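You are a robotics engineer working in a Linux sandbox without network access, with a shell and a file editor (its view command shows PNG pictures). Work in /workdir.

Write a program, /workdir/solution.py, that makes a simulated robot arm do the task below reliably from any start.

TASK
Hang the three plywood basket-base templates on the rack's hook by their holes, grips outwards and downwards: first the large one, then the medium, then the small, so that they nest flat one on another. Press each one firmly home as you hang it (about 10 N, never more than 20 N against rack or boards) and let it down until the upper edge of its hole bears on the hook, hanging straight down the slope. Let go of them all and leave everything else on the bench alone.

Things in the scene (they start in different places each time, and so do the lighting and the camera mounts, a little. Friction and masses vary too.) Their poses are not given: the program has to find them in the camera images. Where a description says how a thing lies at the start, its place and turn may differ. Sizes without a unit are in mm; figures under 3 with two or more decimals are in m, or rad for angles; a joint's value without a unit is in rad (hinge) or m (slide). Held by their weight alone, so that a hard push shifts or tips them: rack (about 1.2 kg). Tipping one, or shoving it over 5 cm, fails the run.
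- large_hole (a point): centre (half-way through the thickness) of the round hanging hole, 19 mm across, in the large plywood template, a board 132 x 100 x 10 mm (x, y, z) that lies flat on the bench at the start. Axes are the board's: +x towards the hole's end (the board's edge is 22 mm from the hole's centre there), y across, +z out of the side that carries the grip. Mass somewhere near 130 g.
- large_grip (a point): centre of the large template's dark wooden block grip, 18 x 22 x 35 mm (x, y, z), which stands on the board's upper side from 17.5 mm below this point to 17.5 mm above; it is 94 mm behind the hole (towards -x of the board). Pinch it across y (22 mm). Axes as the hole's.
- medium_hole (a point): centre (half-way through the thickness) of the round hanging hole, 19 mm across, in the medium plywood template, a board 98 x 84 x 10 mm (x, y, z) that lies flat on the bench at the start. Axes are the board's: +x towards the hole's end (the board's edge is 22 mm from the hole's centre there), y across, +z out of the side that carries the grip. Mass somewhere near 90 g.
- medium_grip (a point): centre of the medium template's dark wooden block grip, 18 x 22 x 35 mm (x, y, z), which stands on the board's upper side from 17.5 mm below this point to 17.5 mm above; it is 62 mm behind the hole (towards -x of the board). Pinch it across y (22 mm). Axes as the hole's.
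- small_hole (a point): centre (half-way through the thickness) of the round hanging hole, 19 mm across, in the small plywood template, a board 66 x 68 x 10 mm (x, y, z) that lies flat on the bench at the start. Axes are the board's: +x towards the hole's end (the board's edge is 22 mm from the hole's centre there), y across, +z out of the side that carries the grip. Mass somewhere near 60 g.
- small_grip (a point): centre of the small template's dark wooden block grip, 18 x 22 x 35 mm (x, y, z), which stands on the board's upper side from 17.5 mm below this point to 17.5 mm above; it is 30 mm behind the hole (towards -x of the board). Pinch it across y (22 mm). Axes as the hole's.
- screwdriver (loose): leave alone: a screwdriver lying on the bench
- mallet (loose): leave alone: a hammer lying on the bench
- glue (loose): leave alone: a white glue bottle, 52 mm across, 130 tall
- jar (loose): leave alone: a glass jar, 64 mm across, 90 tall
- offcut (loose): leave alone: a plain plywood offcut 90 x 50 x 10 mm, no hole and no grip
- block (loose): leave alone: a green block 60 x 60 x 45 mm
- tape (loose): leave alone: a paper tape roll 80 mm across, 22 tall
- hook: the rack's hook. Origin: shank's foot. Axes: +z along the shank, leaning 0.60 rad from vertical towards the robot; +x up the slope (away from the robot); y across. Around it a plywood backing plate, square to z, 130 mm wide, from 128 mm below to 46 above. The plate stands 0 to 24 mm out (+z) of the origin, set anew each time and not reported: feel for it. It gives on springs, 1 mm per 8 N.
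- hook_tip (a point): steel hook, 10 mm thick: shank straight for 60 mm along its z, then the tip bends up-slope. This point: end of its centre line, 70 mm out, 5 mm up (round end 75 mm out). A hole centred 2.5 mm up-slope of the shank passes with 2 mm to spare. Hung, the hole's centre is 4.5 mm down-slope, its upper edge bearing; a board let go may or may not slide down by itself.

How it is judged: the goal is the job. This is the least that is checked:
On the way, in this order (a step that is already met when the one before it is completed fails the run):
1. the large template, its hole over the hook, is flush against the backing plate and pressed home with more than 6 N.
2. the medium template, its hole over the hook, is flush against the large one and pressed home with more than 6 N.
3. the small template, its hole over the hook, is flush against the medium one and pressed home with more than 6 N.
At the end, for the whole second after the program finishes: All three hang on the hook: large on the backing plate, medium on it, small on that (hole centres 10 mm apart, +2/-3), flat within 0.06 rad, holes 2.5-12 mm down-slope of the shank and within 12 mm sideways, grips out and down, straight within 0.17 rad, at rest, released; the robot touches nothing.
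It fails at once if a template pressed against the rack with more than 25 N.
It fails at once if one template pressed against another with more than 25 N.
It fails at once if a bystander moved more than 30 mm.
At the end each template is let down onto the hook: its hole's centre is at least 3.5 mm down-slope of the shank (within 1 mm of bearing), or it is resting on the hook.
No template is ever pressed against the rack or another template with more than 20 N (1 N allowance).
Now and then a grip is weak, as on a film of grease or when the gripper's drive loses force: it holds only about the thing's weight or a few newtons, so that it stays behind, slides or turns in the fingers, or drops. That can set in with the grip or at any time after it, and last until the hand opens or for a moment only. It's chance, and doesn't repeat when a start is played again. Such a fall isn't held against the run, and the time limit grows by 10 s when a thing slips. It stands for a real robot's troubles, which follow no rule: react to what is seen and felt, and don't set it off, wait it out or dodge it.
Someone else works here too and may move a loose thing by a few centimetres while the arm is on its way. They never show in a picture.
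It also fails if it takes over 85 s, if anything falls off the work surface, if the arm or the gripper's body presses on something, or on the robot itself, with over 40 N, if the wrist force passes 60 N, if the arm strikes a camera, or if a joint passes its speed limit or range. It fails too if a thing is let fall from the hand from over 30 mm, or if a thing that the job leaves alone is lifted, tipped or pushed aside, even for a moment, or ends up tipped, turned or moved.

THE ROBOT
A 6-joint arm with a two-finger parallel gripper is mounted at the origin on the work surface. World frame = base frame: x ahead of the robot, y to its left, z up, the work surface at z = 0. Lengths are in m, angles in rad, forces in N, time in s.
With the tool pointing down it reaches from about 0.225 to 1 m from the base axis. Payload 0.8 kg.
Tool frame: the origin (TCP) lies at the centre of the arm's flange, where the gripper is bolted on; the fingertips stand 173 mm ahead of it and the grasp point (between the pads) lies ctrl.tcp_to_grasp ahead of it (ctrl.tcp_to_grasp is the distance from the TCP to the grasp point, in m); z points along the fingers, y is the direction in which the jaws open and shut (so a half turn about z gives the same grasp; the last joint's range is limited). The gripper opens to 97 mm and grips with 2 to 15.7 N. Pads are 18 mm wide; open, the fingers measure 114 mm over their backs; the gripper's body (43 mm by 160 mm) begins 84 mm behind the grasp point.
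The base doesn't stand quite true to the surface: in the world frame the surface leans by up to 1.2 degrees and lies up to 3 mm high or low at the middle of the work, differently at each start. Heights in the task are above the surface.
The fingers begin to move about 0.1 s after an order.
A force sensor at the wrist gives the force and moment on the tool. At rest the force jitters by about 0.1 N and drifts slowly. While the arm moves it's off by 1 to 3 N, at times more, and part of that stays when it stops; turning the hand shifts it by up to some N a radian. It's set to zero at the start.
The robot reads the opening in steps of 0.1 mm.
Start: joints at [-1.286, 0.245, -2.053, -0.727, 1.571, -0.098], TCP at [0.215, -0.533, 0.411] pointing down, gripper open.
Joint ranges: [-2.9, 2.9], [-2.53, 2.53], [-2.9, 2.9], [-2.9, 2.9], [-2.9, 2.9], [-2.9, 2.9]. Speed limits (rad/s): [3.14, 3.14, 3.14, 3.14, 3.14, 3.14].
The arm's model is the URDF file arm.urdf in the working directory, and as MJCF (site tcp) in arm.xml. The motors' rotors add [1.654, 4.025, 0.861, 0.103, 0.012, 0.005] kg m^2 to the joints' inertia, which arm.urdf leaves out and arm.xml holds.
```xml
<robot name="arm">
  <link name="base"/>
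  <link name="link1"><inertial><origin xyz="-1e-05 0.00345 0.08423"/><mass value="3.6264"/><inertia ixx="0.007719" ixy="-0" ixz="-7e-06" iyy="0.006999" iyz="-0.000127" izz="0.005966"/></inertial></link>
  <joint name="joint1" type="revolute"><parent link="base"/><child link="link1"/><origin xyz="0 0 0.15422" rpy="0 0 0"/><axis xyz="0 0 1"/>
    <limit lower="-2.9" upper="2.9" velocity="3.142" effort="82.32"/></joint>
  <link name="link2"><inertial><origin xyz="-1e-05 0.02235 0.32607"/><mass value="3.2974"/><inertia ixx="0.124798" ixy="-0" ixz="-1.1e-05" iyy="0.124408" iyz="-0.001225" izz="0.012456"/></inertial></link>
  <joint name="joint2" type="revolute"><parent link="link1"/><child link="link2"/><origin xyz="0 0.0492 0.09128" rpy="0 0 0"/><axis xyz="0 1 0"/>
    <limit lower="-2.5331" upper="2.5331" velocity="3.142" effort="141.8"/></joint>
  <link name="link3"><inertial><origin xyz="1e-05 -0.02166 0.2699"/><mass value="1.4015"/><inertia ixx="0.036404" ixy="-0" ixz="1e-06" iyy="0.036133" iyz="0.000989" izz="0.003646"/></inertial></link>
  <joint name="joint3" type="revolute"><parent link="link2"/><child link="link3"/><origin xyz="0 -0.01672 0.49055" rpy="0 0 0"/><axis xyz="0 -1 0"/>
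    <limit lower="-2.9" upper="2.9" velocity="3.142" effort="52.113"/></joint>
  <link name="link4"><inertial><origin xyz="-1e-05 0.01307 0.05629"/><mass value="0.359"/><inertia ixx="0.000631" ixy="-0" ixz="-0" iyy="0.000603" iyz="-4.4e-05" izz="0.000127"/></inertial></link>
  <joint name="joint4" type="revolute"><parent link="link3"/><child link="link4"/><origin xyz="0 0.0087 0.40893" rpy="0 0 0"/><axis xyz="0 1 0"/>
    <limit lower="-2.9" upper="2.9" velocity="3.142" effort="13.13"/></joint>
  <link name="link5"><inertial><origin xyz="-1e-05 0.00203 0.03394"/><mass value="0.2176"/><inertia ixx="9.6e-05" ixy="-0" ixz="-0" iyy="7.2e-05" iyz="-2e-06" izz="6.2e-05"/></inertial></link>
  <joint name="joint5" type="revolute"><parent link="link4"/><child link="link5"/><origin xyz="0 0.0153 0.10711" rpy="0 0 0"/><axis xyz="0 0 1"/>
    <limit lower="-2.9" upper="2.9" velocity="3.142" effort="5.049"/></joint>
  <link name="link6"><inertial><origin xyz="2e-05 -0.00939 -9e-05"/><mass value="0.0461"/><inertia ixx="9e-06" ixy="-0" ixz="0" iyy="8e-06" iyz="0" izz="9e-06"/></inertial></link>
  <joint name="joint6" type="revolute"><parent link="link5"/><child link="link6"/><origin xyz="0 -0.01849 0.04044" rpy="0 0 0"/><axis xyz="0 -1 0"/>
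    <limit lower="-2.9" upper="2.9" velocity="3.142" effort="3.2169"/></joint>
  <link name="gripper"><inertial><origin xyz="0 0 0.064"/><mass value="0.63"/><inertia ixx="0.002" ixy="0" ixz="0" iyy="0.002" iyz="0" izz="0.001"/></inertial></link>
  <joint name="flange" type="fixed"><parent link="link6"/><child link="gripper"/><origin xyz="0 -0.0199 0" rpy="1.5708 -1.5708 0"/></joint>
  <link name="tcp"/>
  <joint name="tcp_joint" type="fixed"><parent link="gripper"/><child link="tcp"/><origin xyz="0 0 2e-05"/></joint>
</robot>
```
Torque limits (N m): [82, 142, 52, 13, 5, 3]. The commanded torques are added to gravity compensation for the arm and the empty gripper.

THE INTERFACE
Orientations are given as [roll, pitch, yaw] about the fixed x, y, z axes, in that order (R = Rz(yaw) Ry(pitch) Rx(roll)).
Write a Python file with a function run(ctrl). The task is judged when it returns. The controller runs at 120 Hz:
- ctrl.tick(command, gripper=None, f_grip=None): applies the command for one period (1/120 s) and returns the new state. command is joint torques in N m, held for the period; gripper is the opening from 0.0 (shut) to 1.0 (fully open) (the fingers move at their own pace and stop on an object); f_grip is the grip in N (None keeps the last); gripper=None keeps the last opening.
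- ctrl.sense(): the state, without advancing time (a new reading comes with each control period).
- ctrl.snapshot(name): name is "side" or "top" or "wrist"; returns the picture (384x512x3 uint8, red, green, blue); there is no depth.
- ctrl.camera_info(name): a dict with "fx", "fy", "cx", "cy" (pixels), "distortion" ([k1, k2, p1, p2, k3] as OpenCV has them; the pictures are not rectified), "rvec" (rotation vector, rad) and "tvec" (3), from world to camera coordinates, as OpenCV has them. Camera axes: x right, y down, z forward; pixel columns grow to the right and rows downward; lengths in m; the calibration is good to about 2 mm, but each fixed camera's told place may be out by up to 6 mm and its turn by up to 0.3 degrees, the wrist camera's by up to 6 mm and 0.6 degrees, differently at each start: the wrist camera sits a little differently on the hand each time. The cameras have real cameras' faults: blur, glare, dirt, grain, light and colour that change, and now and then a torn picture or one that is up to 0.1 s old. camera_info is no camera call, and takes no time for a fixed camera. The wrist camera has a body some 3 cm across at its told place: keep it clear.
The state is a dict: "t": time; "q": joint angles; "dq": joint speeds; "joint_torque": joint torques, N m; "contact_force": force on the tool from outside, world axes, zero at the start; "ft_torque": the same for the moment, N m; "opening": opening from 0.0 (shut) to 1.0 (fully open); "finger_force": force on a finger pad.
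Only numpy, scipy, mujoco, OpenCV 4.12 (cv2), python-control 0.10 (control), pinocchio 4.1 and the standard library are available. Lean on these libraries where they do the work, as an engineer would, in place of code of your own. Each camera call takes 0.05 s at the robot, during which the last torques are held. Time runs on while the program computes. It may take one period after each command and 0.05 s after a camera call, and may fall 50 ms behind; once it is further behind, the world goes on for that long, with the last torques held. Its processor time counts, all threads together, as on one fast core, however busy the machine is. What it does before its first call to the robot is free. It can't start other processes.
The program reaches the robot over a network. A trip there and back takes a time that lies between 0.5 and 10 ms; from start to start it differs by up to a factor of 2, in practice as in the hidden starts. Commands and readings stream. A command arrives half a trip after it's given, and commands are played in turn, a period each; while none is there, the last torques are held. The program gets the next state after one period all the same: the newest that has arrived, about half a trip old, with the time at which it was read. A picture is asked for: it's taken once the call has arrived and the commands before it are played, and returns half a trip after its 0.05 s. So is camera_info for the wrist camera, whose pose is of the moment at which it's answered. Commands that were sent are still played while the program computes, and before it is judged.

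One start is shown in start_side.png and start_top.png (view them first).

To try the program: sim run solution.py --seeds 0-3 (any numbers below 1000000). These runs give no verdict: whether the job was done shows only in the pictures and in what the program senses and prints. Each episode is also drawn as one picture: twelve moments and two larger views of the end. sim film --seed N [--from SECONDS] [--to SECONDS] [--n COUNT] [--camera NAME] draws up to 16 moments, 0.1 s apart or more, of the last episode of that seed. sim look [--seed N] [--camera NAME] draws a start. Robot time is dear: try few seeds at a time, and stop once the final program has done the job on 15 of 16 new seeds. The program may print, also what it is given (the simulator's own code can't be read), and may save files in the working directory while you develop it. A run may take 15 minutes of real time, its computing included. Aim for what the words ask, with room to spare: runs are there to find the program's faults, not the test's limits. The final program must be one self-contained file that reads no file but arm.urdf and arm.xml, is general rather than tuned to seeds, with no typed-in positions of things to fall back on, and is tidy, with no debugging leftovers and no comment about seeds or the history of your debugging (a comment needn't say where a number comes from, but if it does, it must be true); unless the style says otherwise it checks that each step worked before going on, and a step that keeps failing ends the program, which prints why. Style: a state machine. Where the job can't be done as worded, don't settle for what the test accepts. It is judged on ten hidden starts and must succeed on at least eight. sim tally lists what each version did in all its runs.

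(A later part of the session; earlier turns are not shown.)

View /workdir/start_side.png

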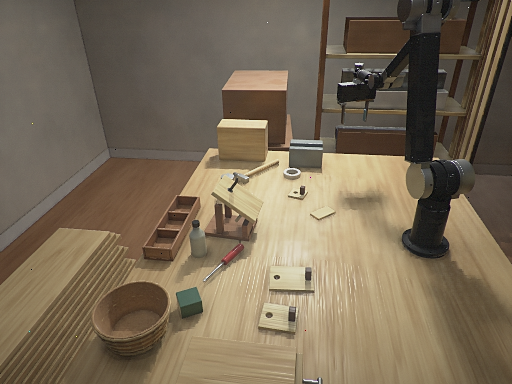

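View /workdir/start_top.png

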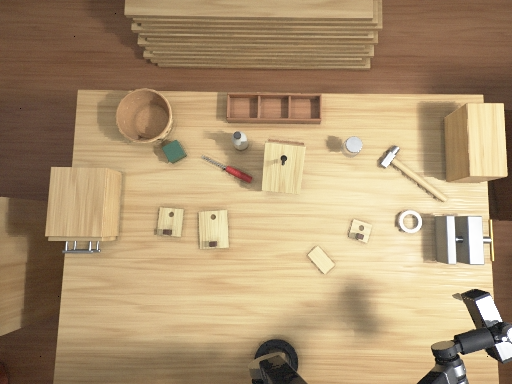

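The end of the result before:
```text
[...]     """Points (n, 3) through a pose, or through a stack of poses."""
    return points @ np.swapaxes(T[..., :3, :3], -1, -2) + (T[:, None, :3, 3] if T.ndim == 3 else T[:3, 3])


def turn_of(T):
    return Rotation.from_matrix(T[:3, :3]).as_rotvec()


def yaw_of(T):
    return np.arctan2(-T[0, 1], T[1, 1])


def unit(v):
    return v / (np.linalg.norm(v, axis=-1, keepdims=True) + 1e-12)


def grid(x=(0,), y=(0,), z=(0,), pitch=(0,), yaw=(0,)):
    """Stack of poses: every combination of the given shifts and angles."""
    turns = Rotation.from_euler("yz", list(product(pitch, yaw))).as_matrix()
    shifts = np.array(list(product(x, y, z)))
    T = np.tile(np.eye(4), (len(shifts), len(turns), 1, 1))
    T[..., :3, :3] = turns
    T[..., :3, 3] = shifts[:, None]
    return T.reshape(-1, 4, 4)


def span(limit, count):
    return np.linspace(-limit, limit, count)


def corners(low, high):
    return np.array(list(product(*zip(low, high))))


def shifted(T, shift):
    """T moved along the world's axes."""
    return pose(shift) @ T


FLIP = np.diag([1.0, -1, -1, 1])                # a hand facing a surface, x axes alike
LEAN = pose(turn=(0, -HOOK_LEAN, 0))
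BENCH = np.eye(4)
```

```bash
cd /workdir && for s in $(seq 101 115); do sim film --seed $s --n 2 --camera top; done; python -c "
import cv2;print(cv2.imread('pics/part_2_100.png').shape)"
```

View /workdir/pics/part_2_100.png

```text
picture: /workdir/pics/part_3_101.png
picture: /workdir/pics/part_4_102.png
picture: /workdir/pics/part_5_103.png
picture: /workdir/pics/part_6_104.png
picture: /workdir/pics/part_7_105.png
picture: /workdir/pics/part_8_106.png
picture: /workdir/pics/part_9_107.png
picture: /workdir/pics/part_10_108.png
picture: /workdir/pics/part_11_109.png
picture: /workdir/pics/part_12_110.png
picture: /workdir/pics/part_13_111.png
picture: /workdir/pics/part_14_112.png
picture: /workdir/pics/part_15_113.png
picture: /workdir/pics/part_16_114.png
picture: /workdir/pics/part_17_115.png
(450, 1200, 3)
```

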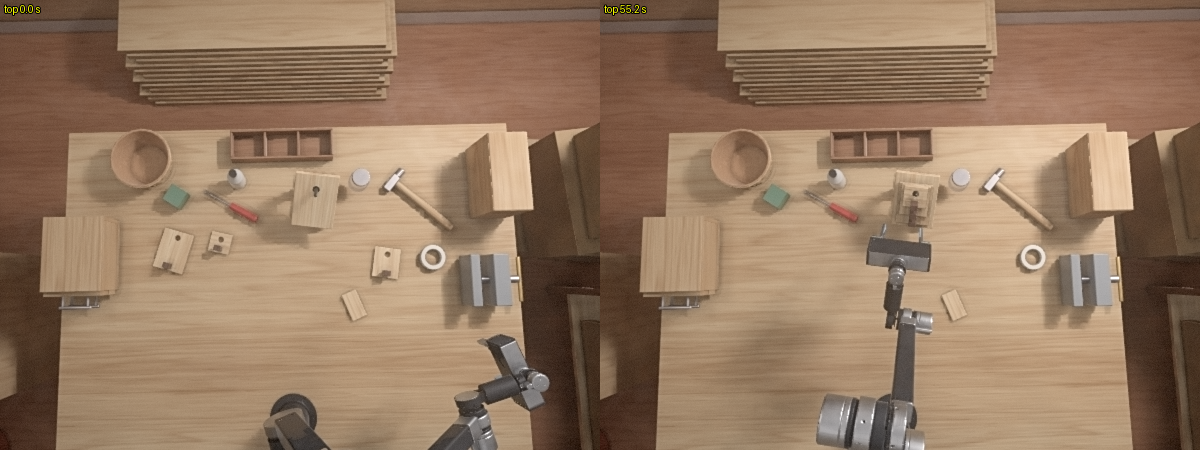

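```bash
cd /workdir && cat > ov.py <<'E'
import cv2,numpy as np
T=[]
for k,s in enumerate(range(100,116)):
    I=cv2.imread(f'pics/part_{k+2}_{s}.png')
    g=[cv2.cvtColor(I[130:350,o+130:o+490],cv2.COLOR_BGR2GRAY).astype(np.float32) for o in (0,600)]
    g=[x/cv2.GaussianBlur(x,(0,0),25) for x in g]
    o=np.clip(np.dstack([g[1],g[1],g[0]])*160,0,255).astype(np.uint8)
    o=cv2.resize(o,None,fx=2.5,fy=2.5,interpolation=cv2.INTER_CUBIC)
    cv2.putText(o,str(s),(5,25),0,.9,(0,255,255),2);T.append(o)
for n in (0,1):
    cv2.imwrite(f'm{n+1}.png',np.vstack([np.hstack(T[n*8+i:n*8+i+2]) for i in range(0,8,2)]))
E
python ov.py
```

View /workdir/m1.png

View /workdir/m2.png

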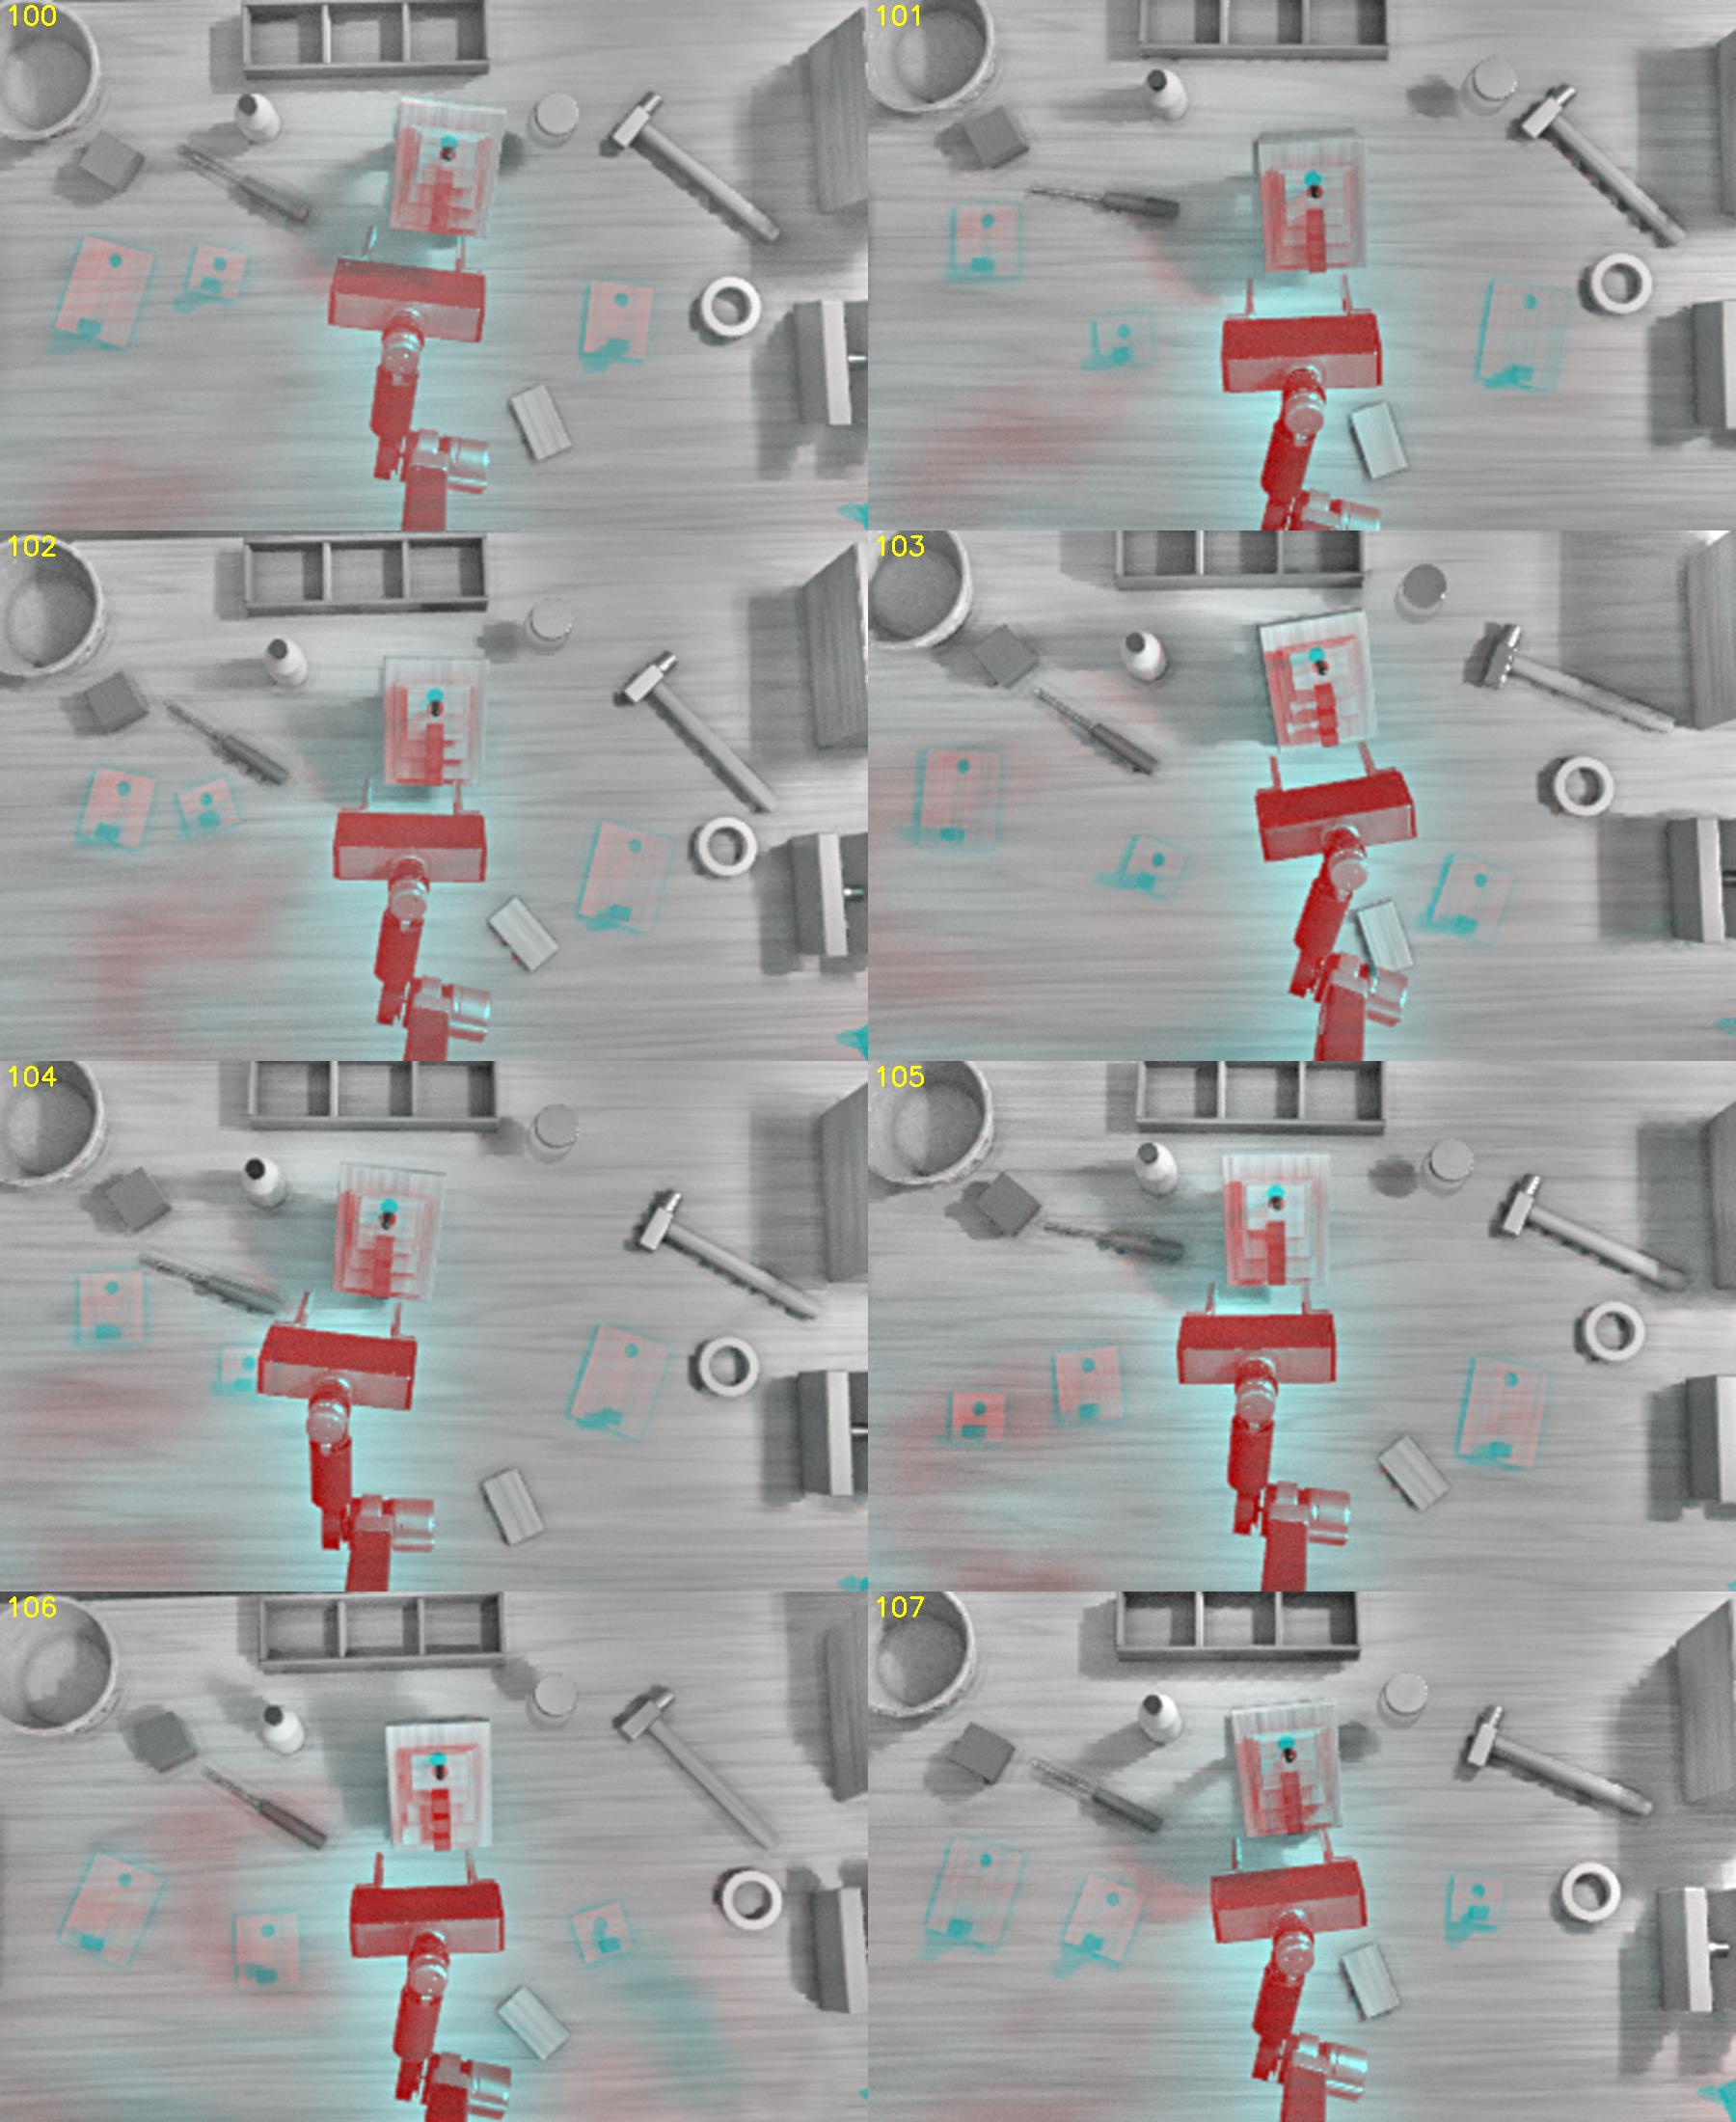

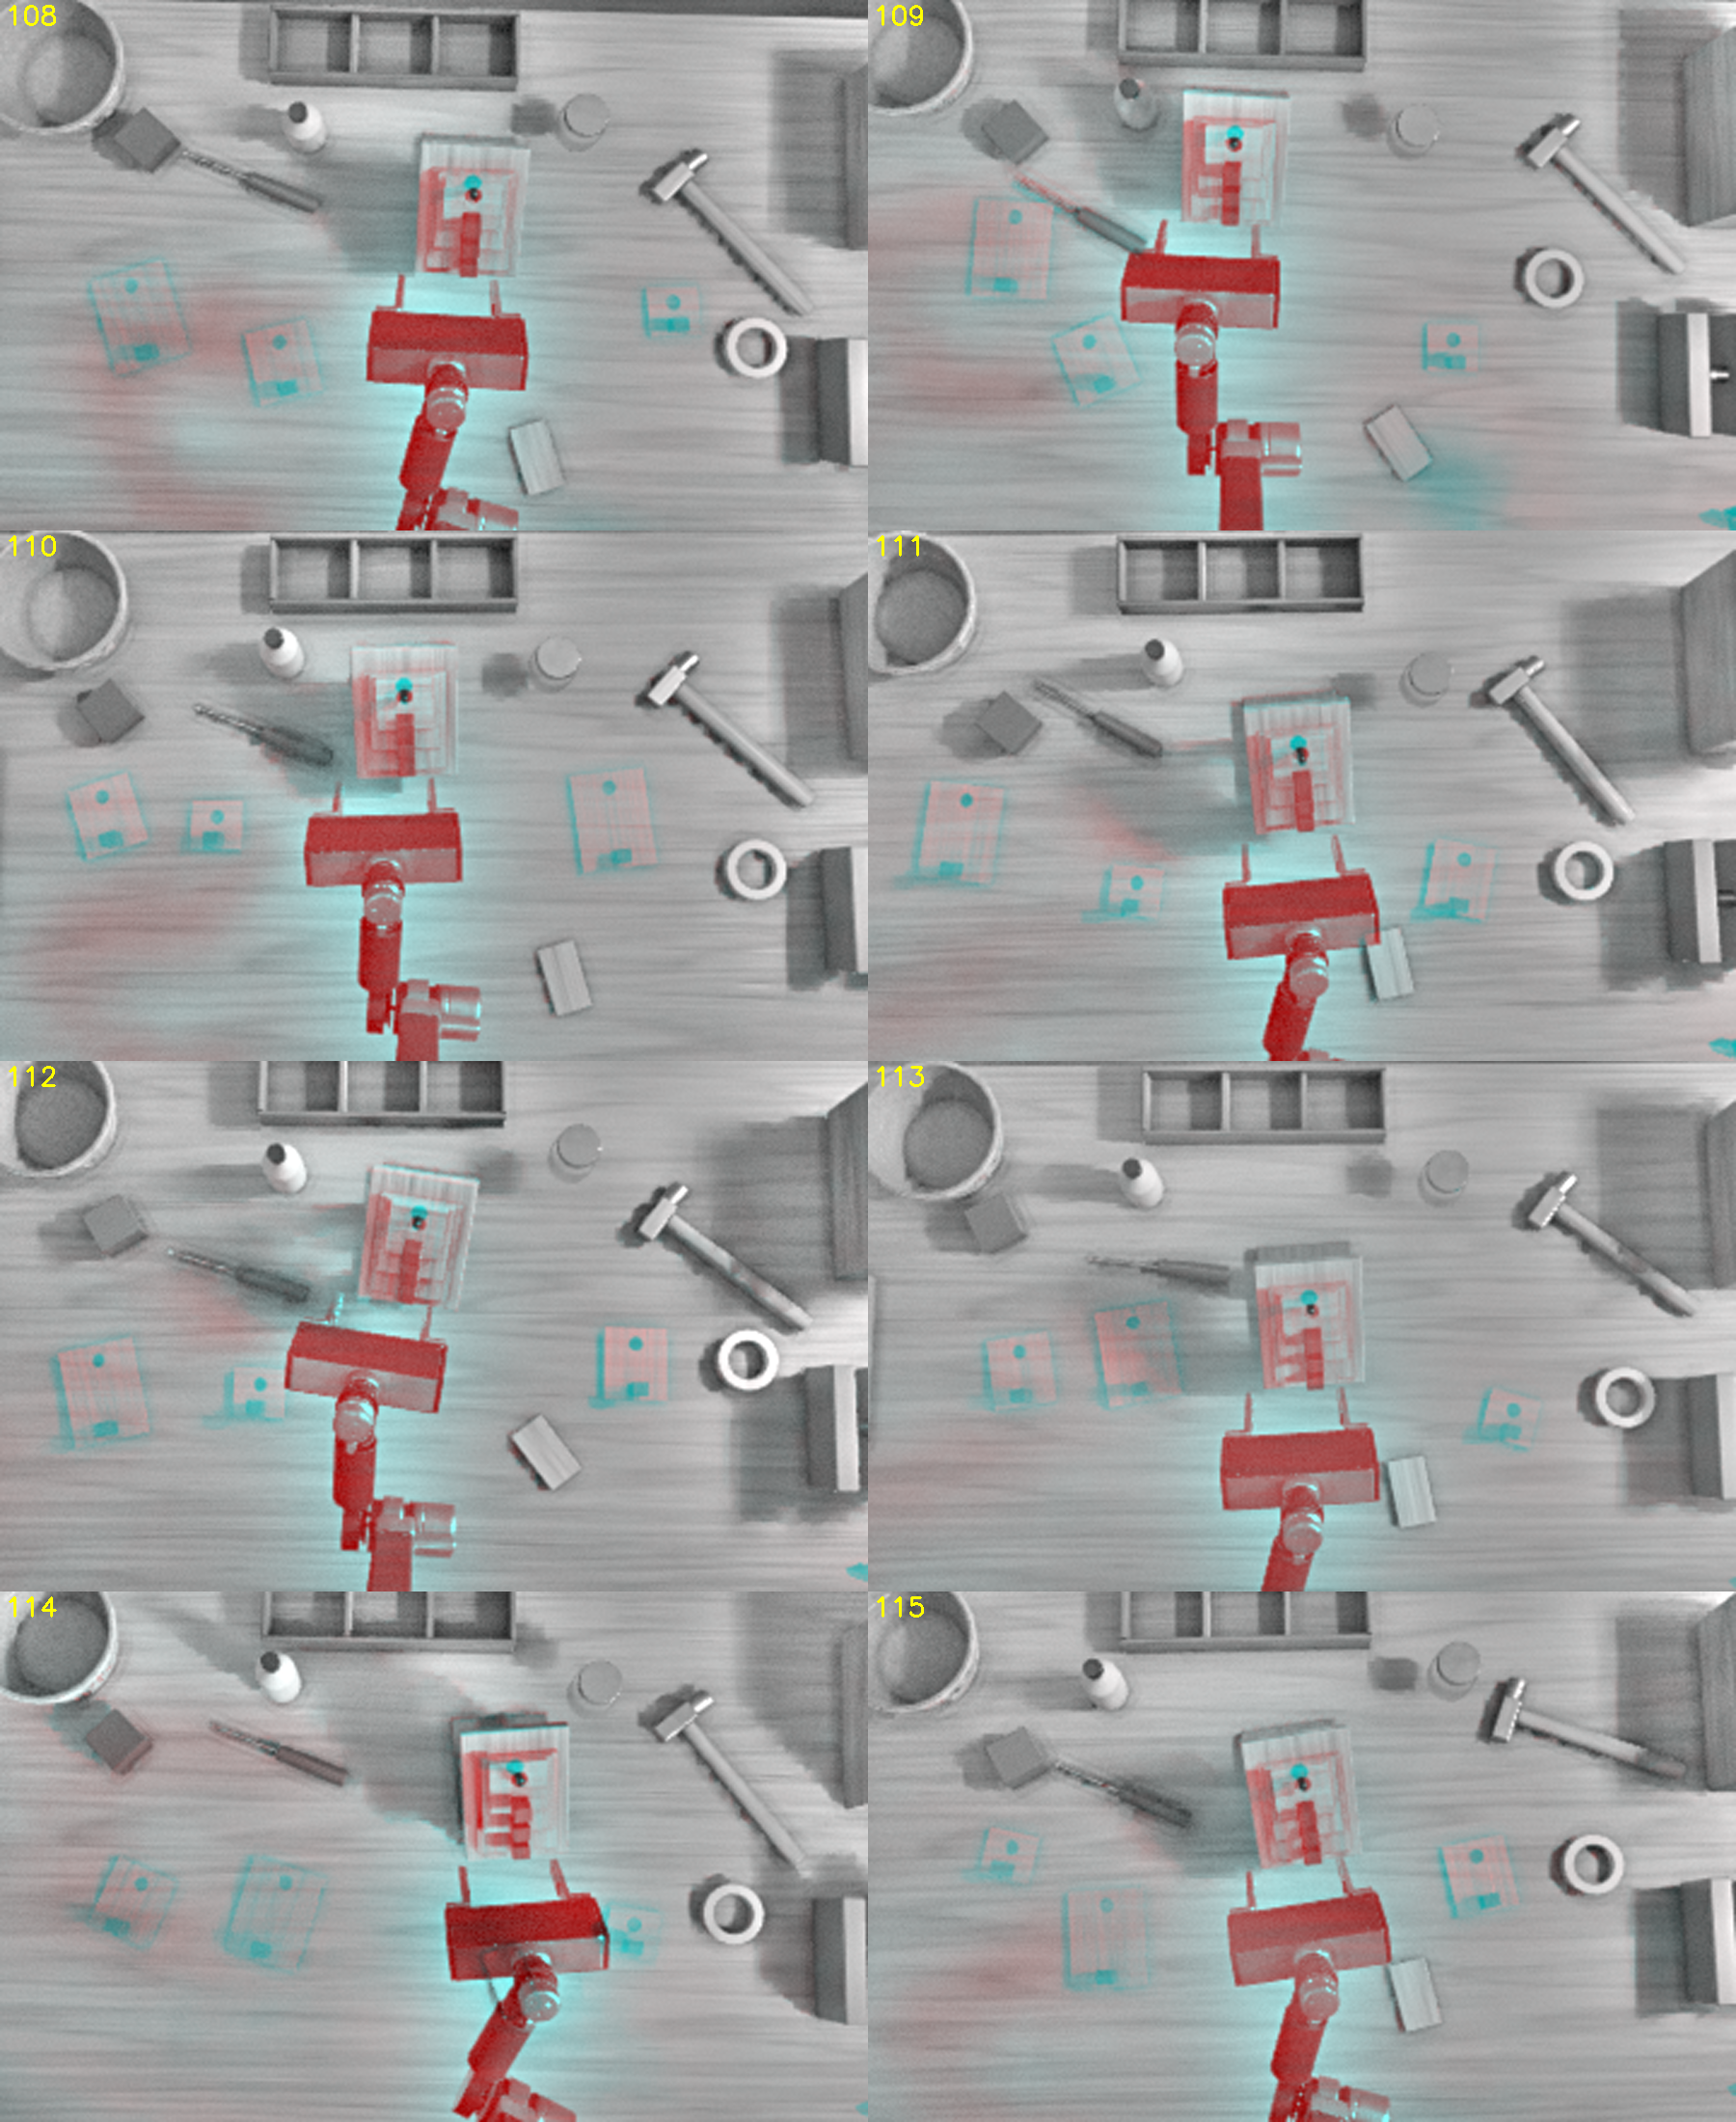

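```bash
cd /workdir && sim film --seed 109 --from 6 --to 21 --n 16 --camera wrist; sim film --seed 109 --from 6 --to 21 --n 16 --camera side; cat /tmp/bash_jobs.$UID/*/stdout 2>/dev/null| grep -A12 "seed 109" | head -30
```

View /workdir/pics/part_18_109.png

```text
picture: /workdir/pics/part_18_109.png
picture: /workdir/pics/part_19_109.png
```

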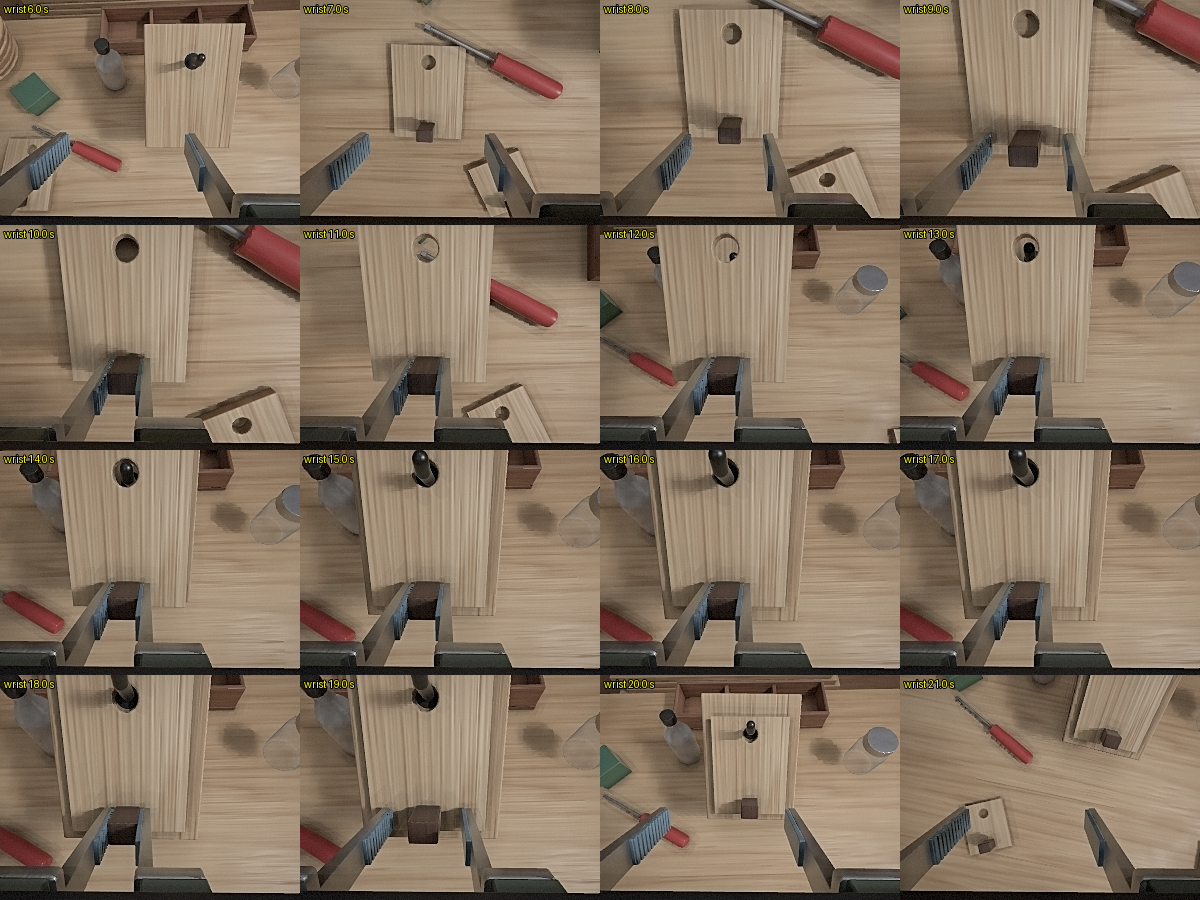

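```bash
cd /workdir && cat > ov2.py <<'E'
import cv2,numpy as np,subprocess
def film(s,a,b,n,c):
    return cv2.imread(subprocess.run(f'sim film --seed {s} --from {a} --to {b} --n {n} --camera {c}',shell=True,capture_output=True,text=True).stdout.split()[-1])
cv2.imwrite('m.png',np.vstack([film(109,7.0,7.4,2,'wrist'),film(109,9.5,10.0,2,'wrist'),film(109,10.3,10.7,2,'wrist')]))
T=[]
for k,s in enumerate(range(100,116)):
    I=cv2.imread(f'pics/part_{k+2}_{s}.png')
    t=np.hstack([cv2.resize(I[175:255,o+160:o+280],None,fx=4,fy=4,interpolation=cv2.INTER_CUBIC) for o in (0,600)])
    cv2.putText(t,str(s),(5,25),0,.9,(0,255,255),2);T.append(t)
cv2.imwrite('m1.png',np.vstack([np.hstack(T[i:i+2]) for i in range(0,16,2)]))
E
python ov2.py
```

View /workdir/m.png

View /workdir/m1.png

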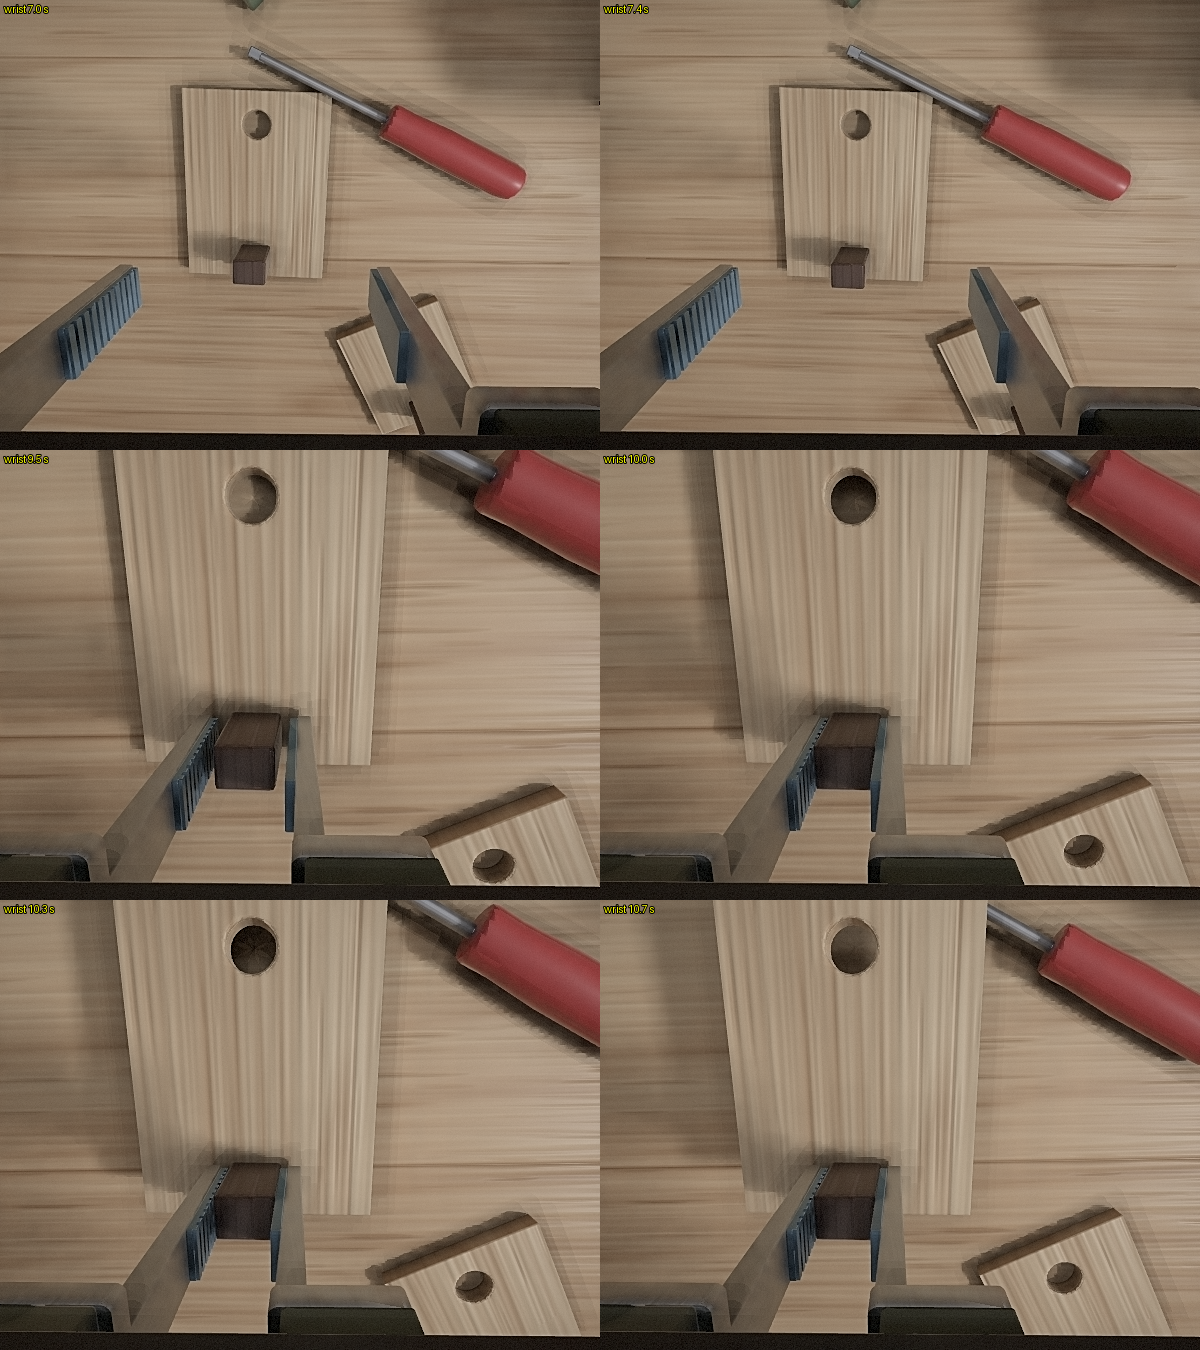

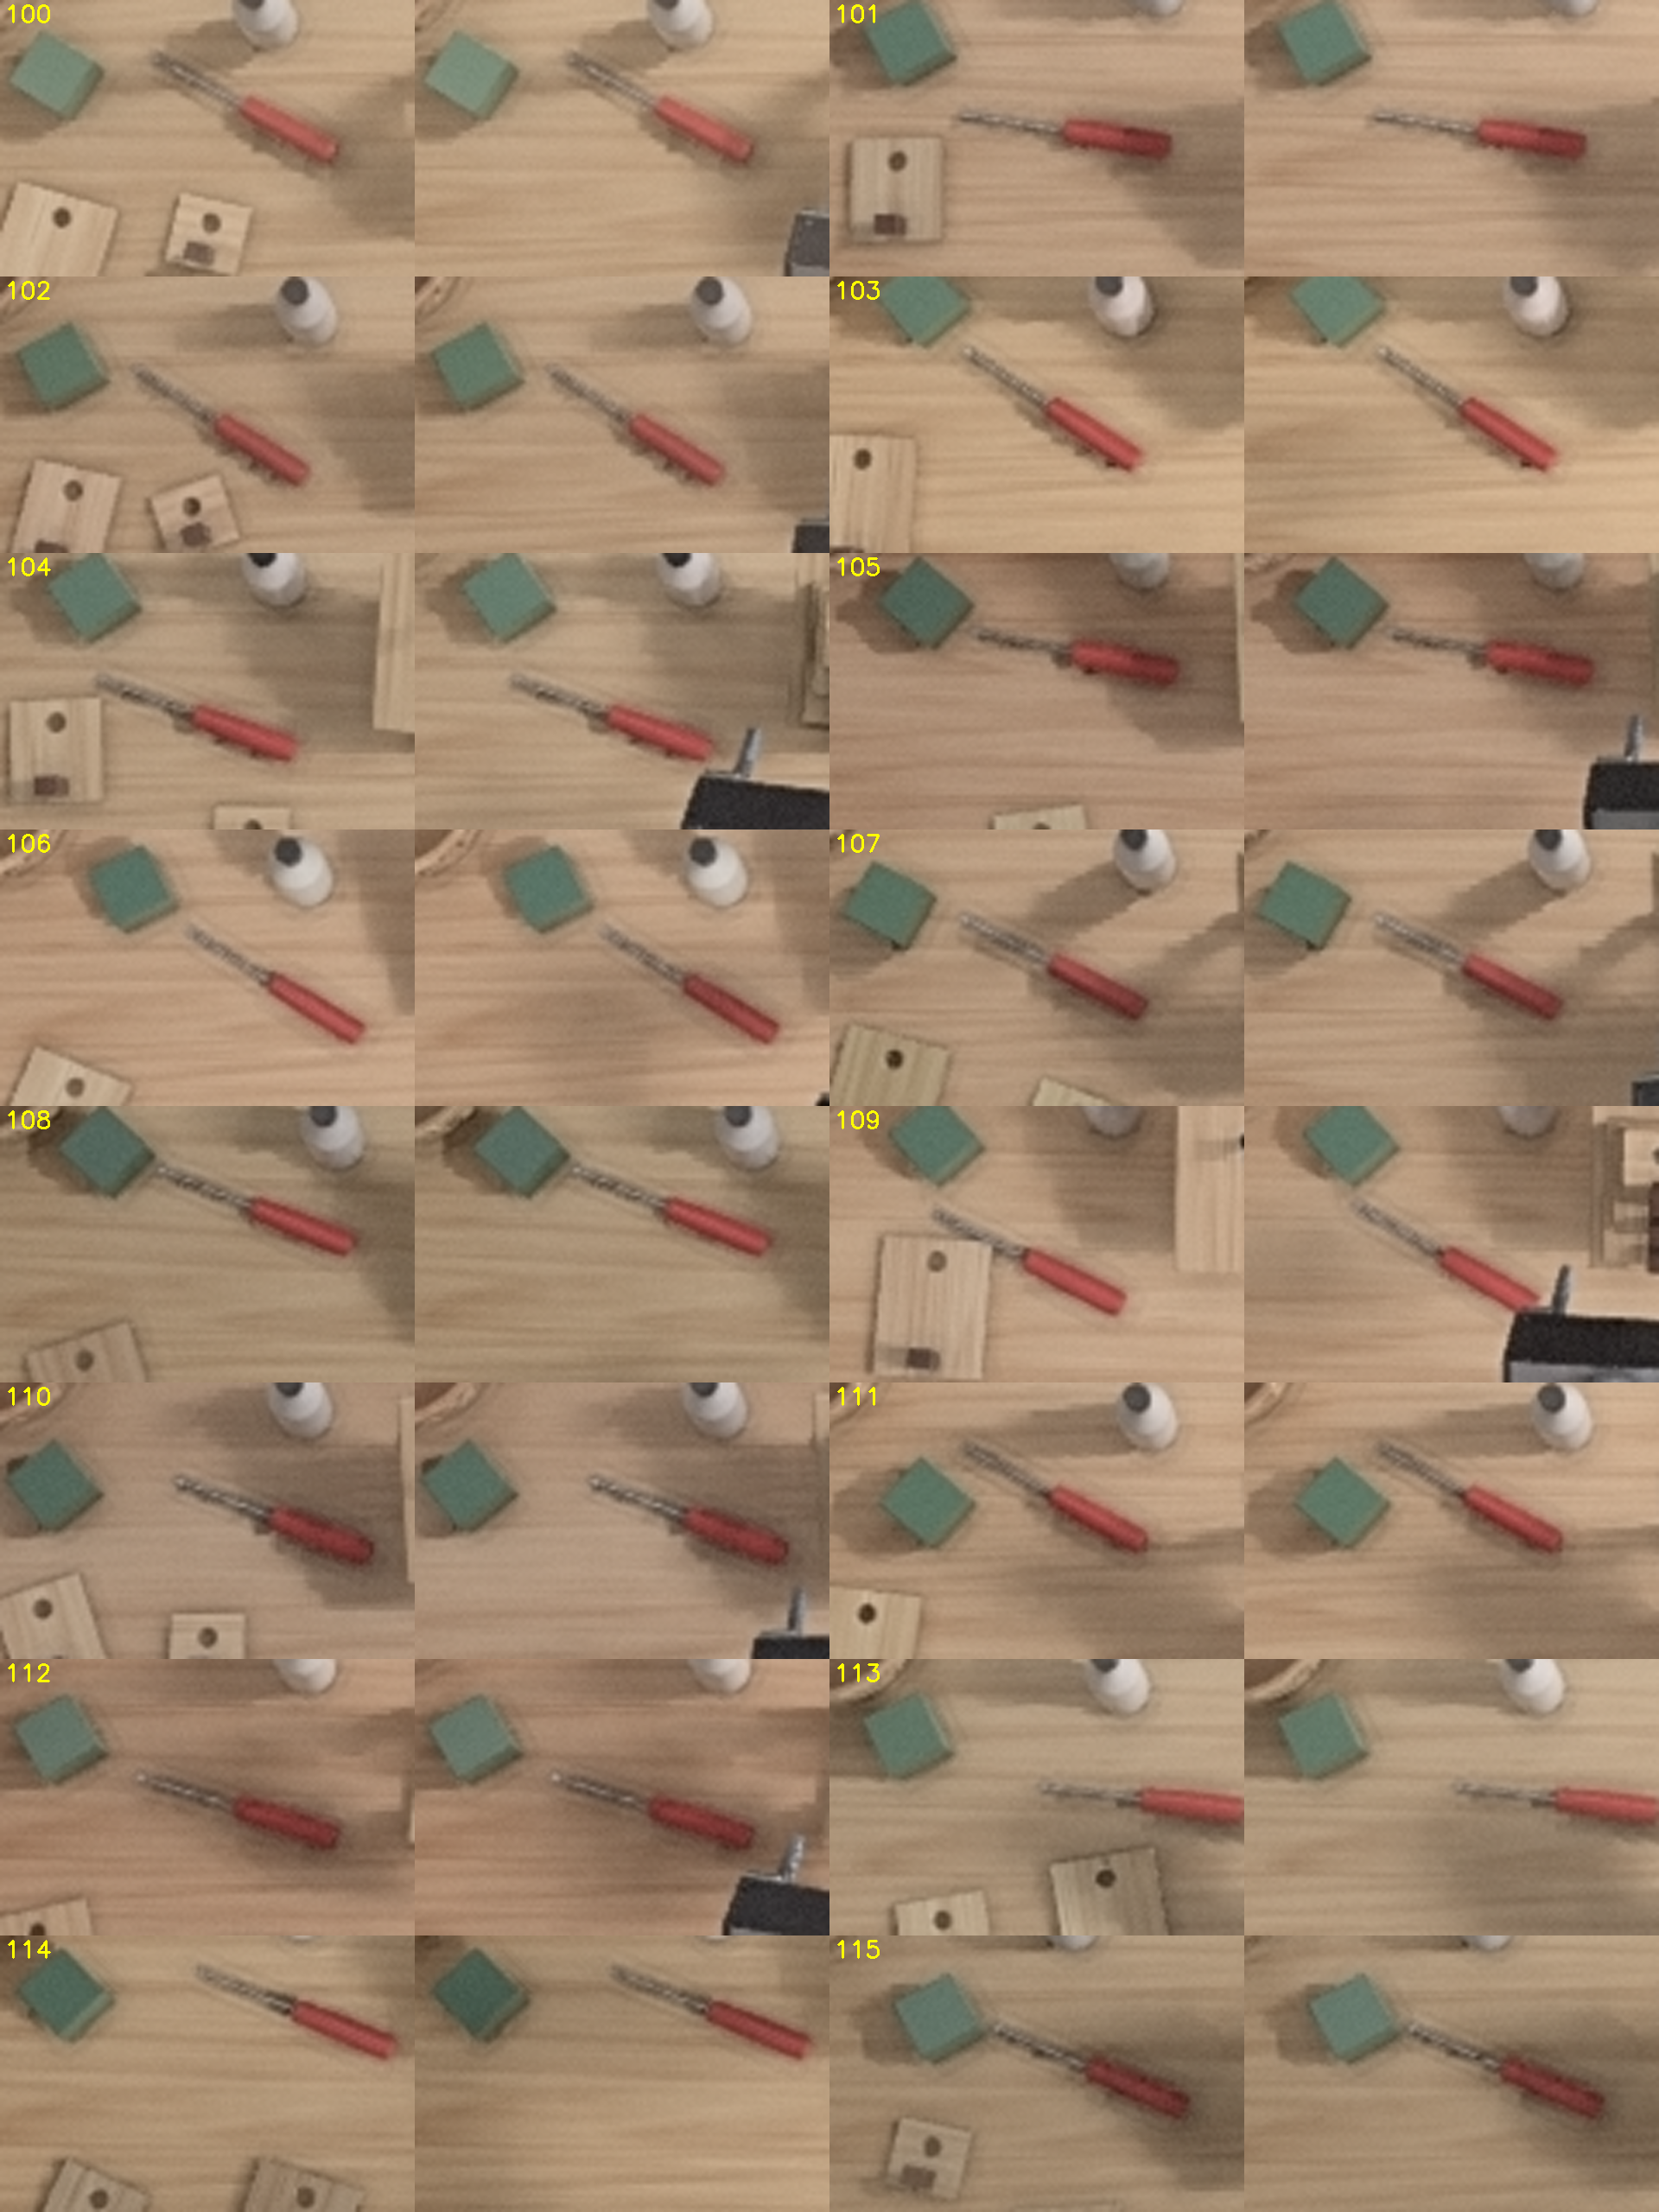

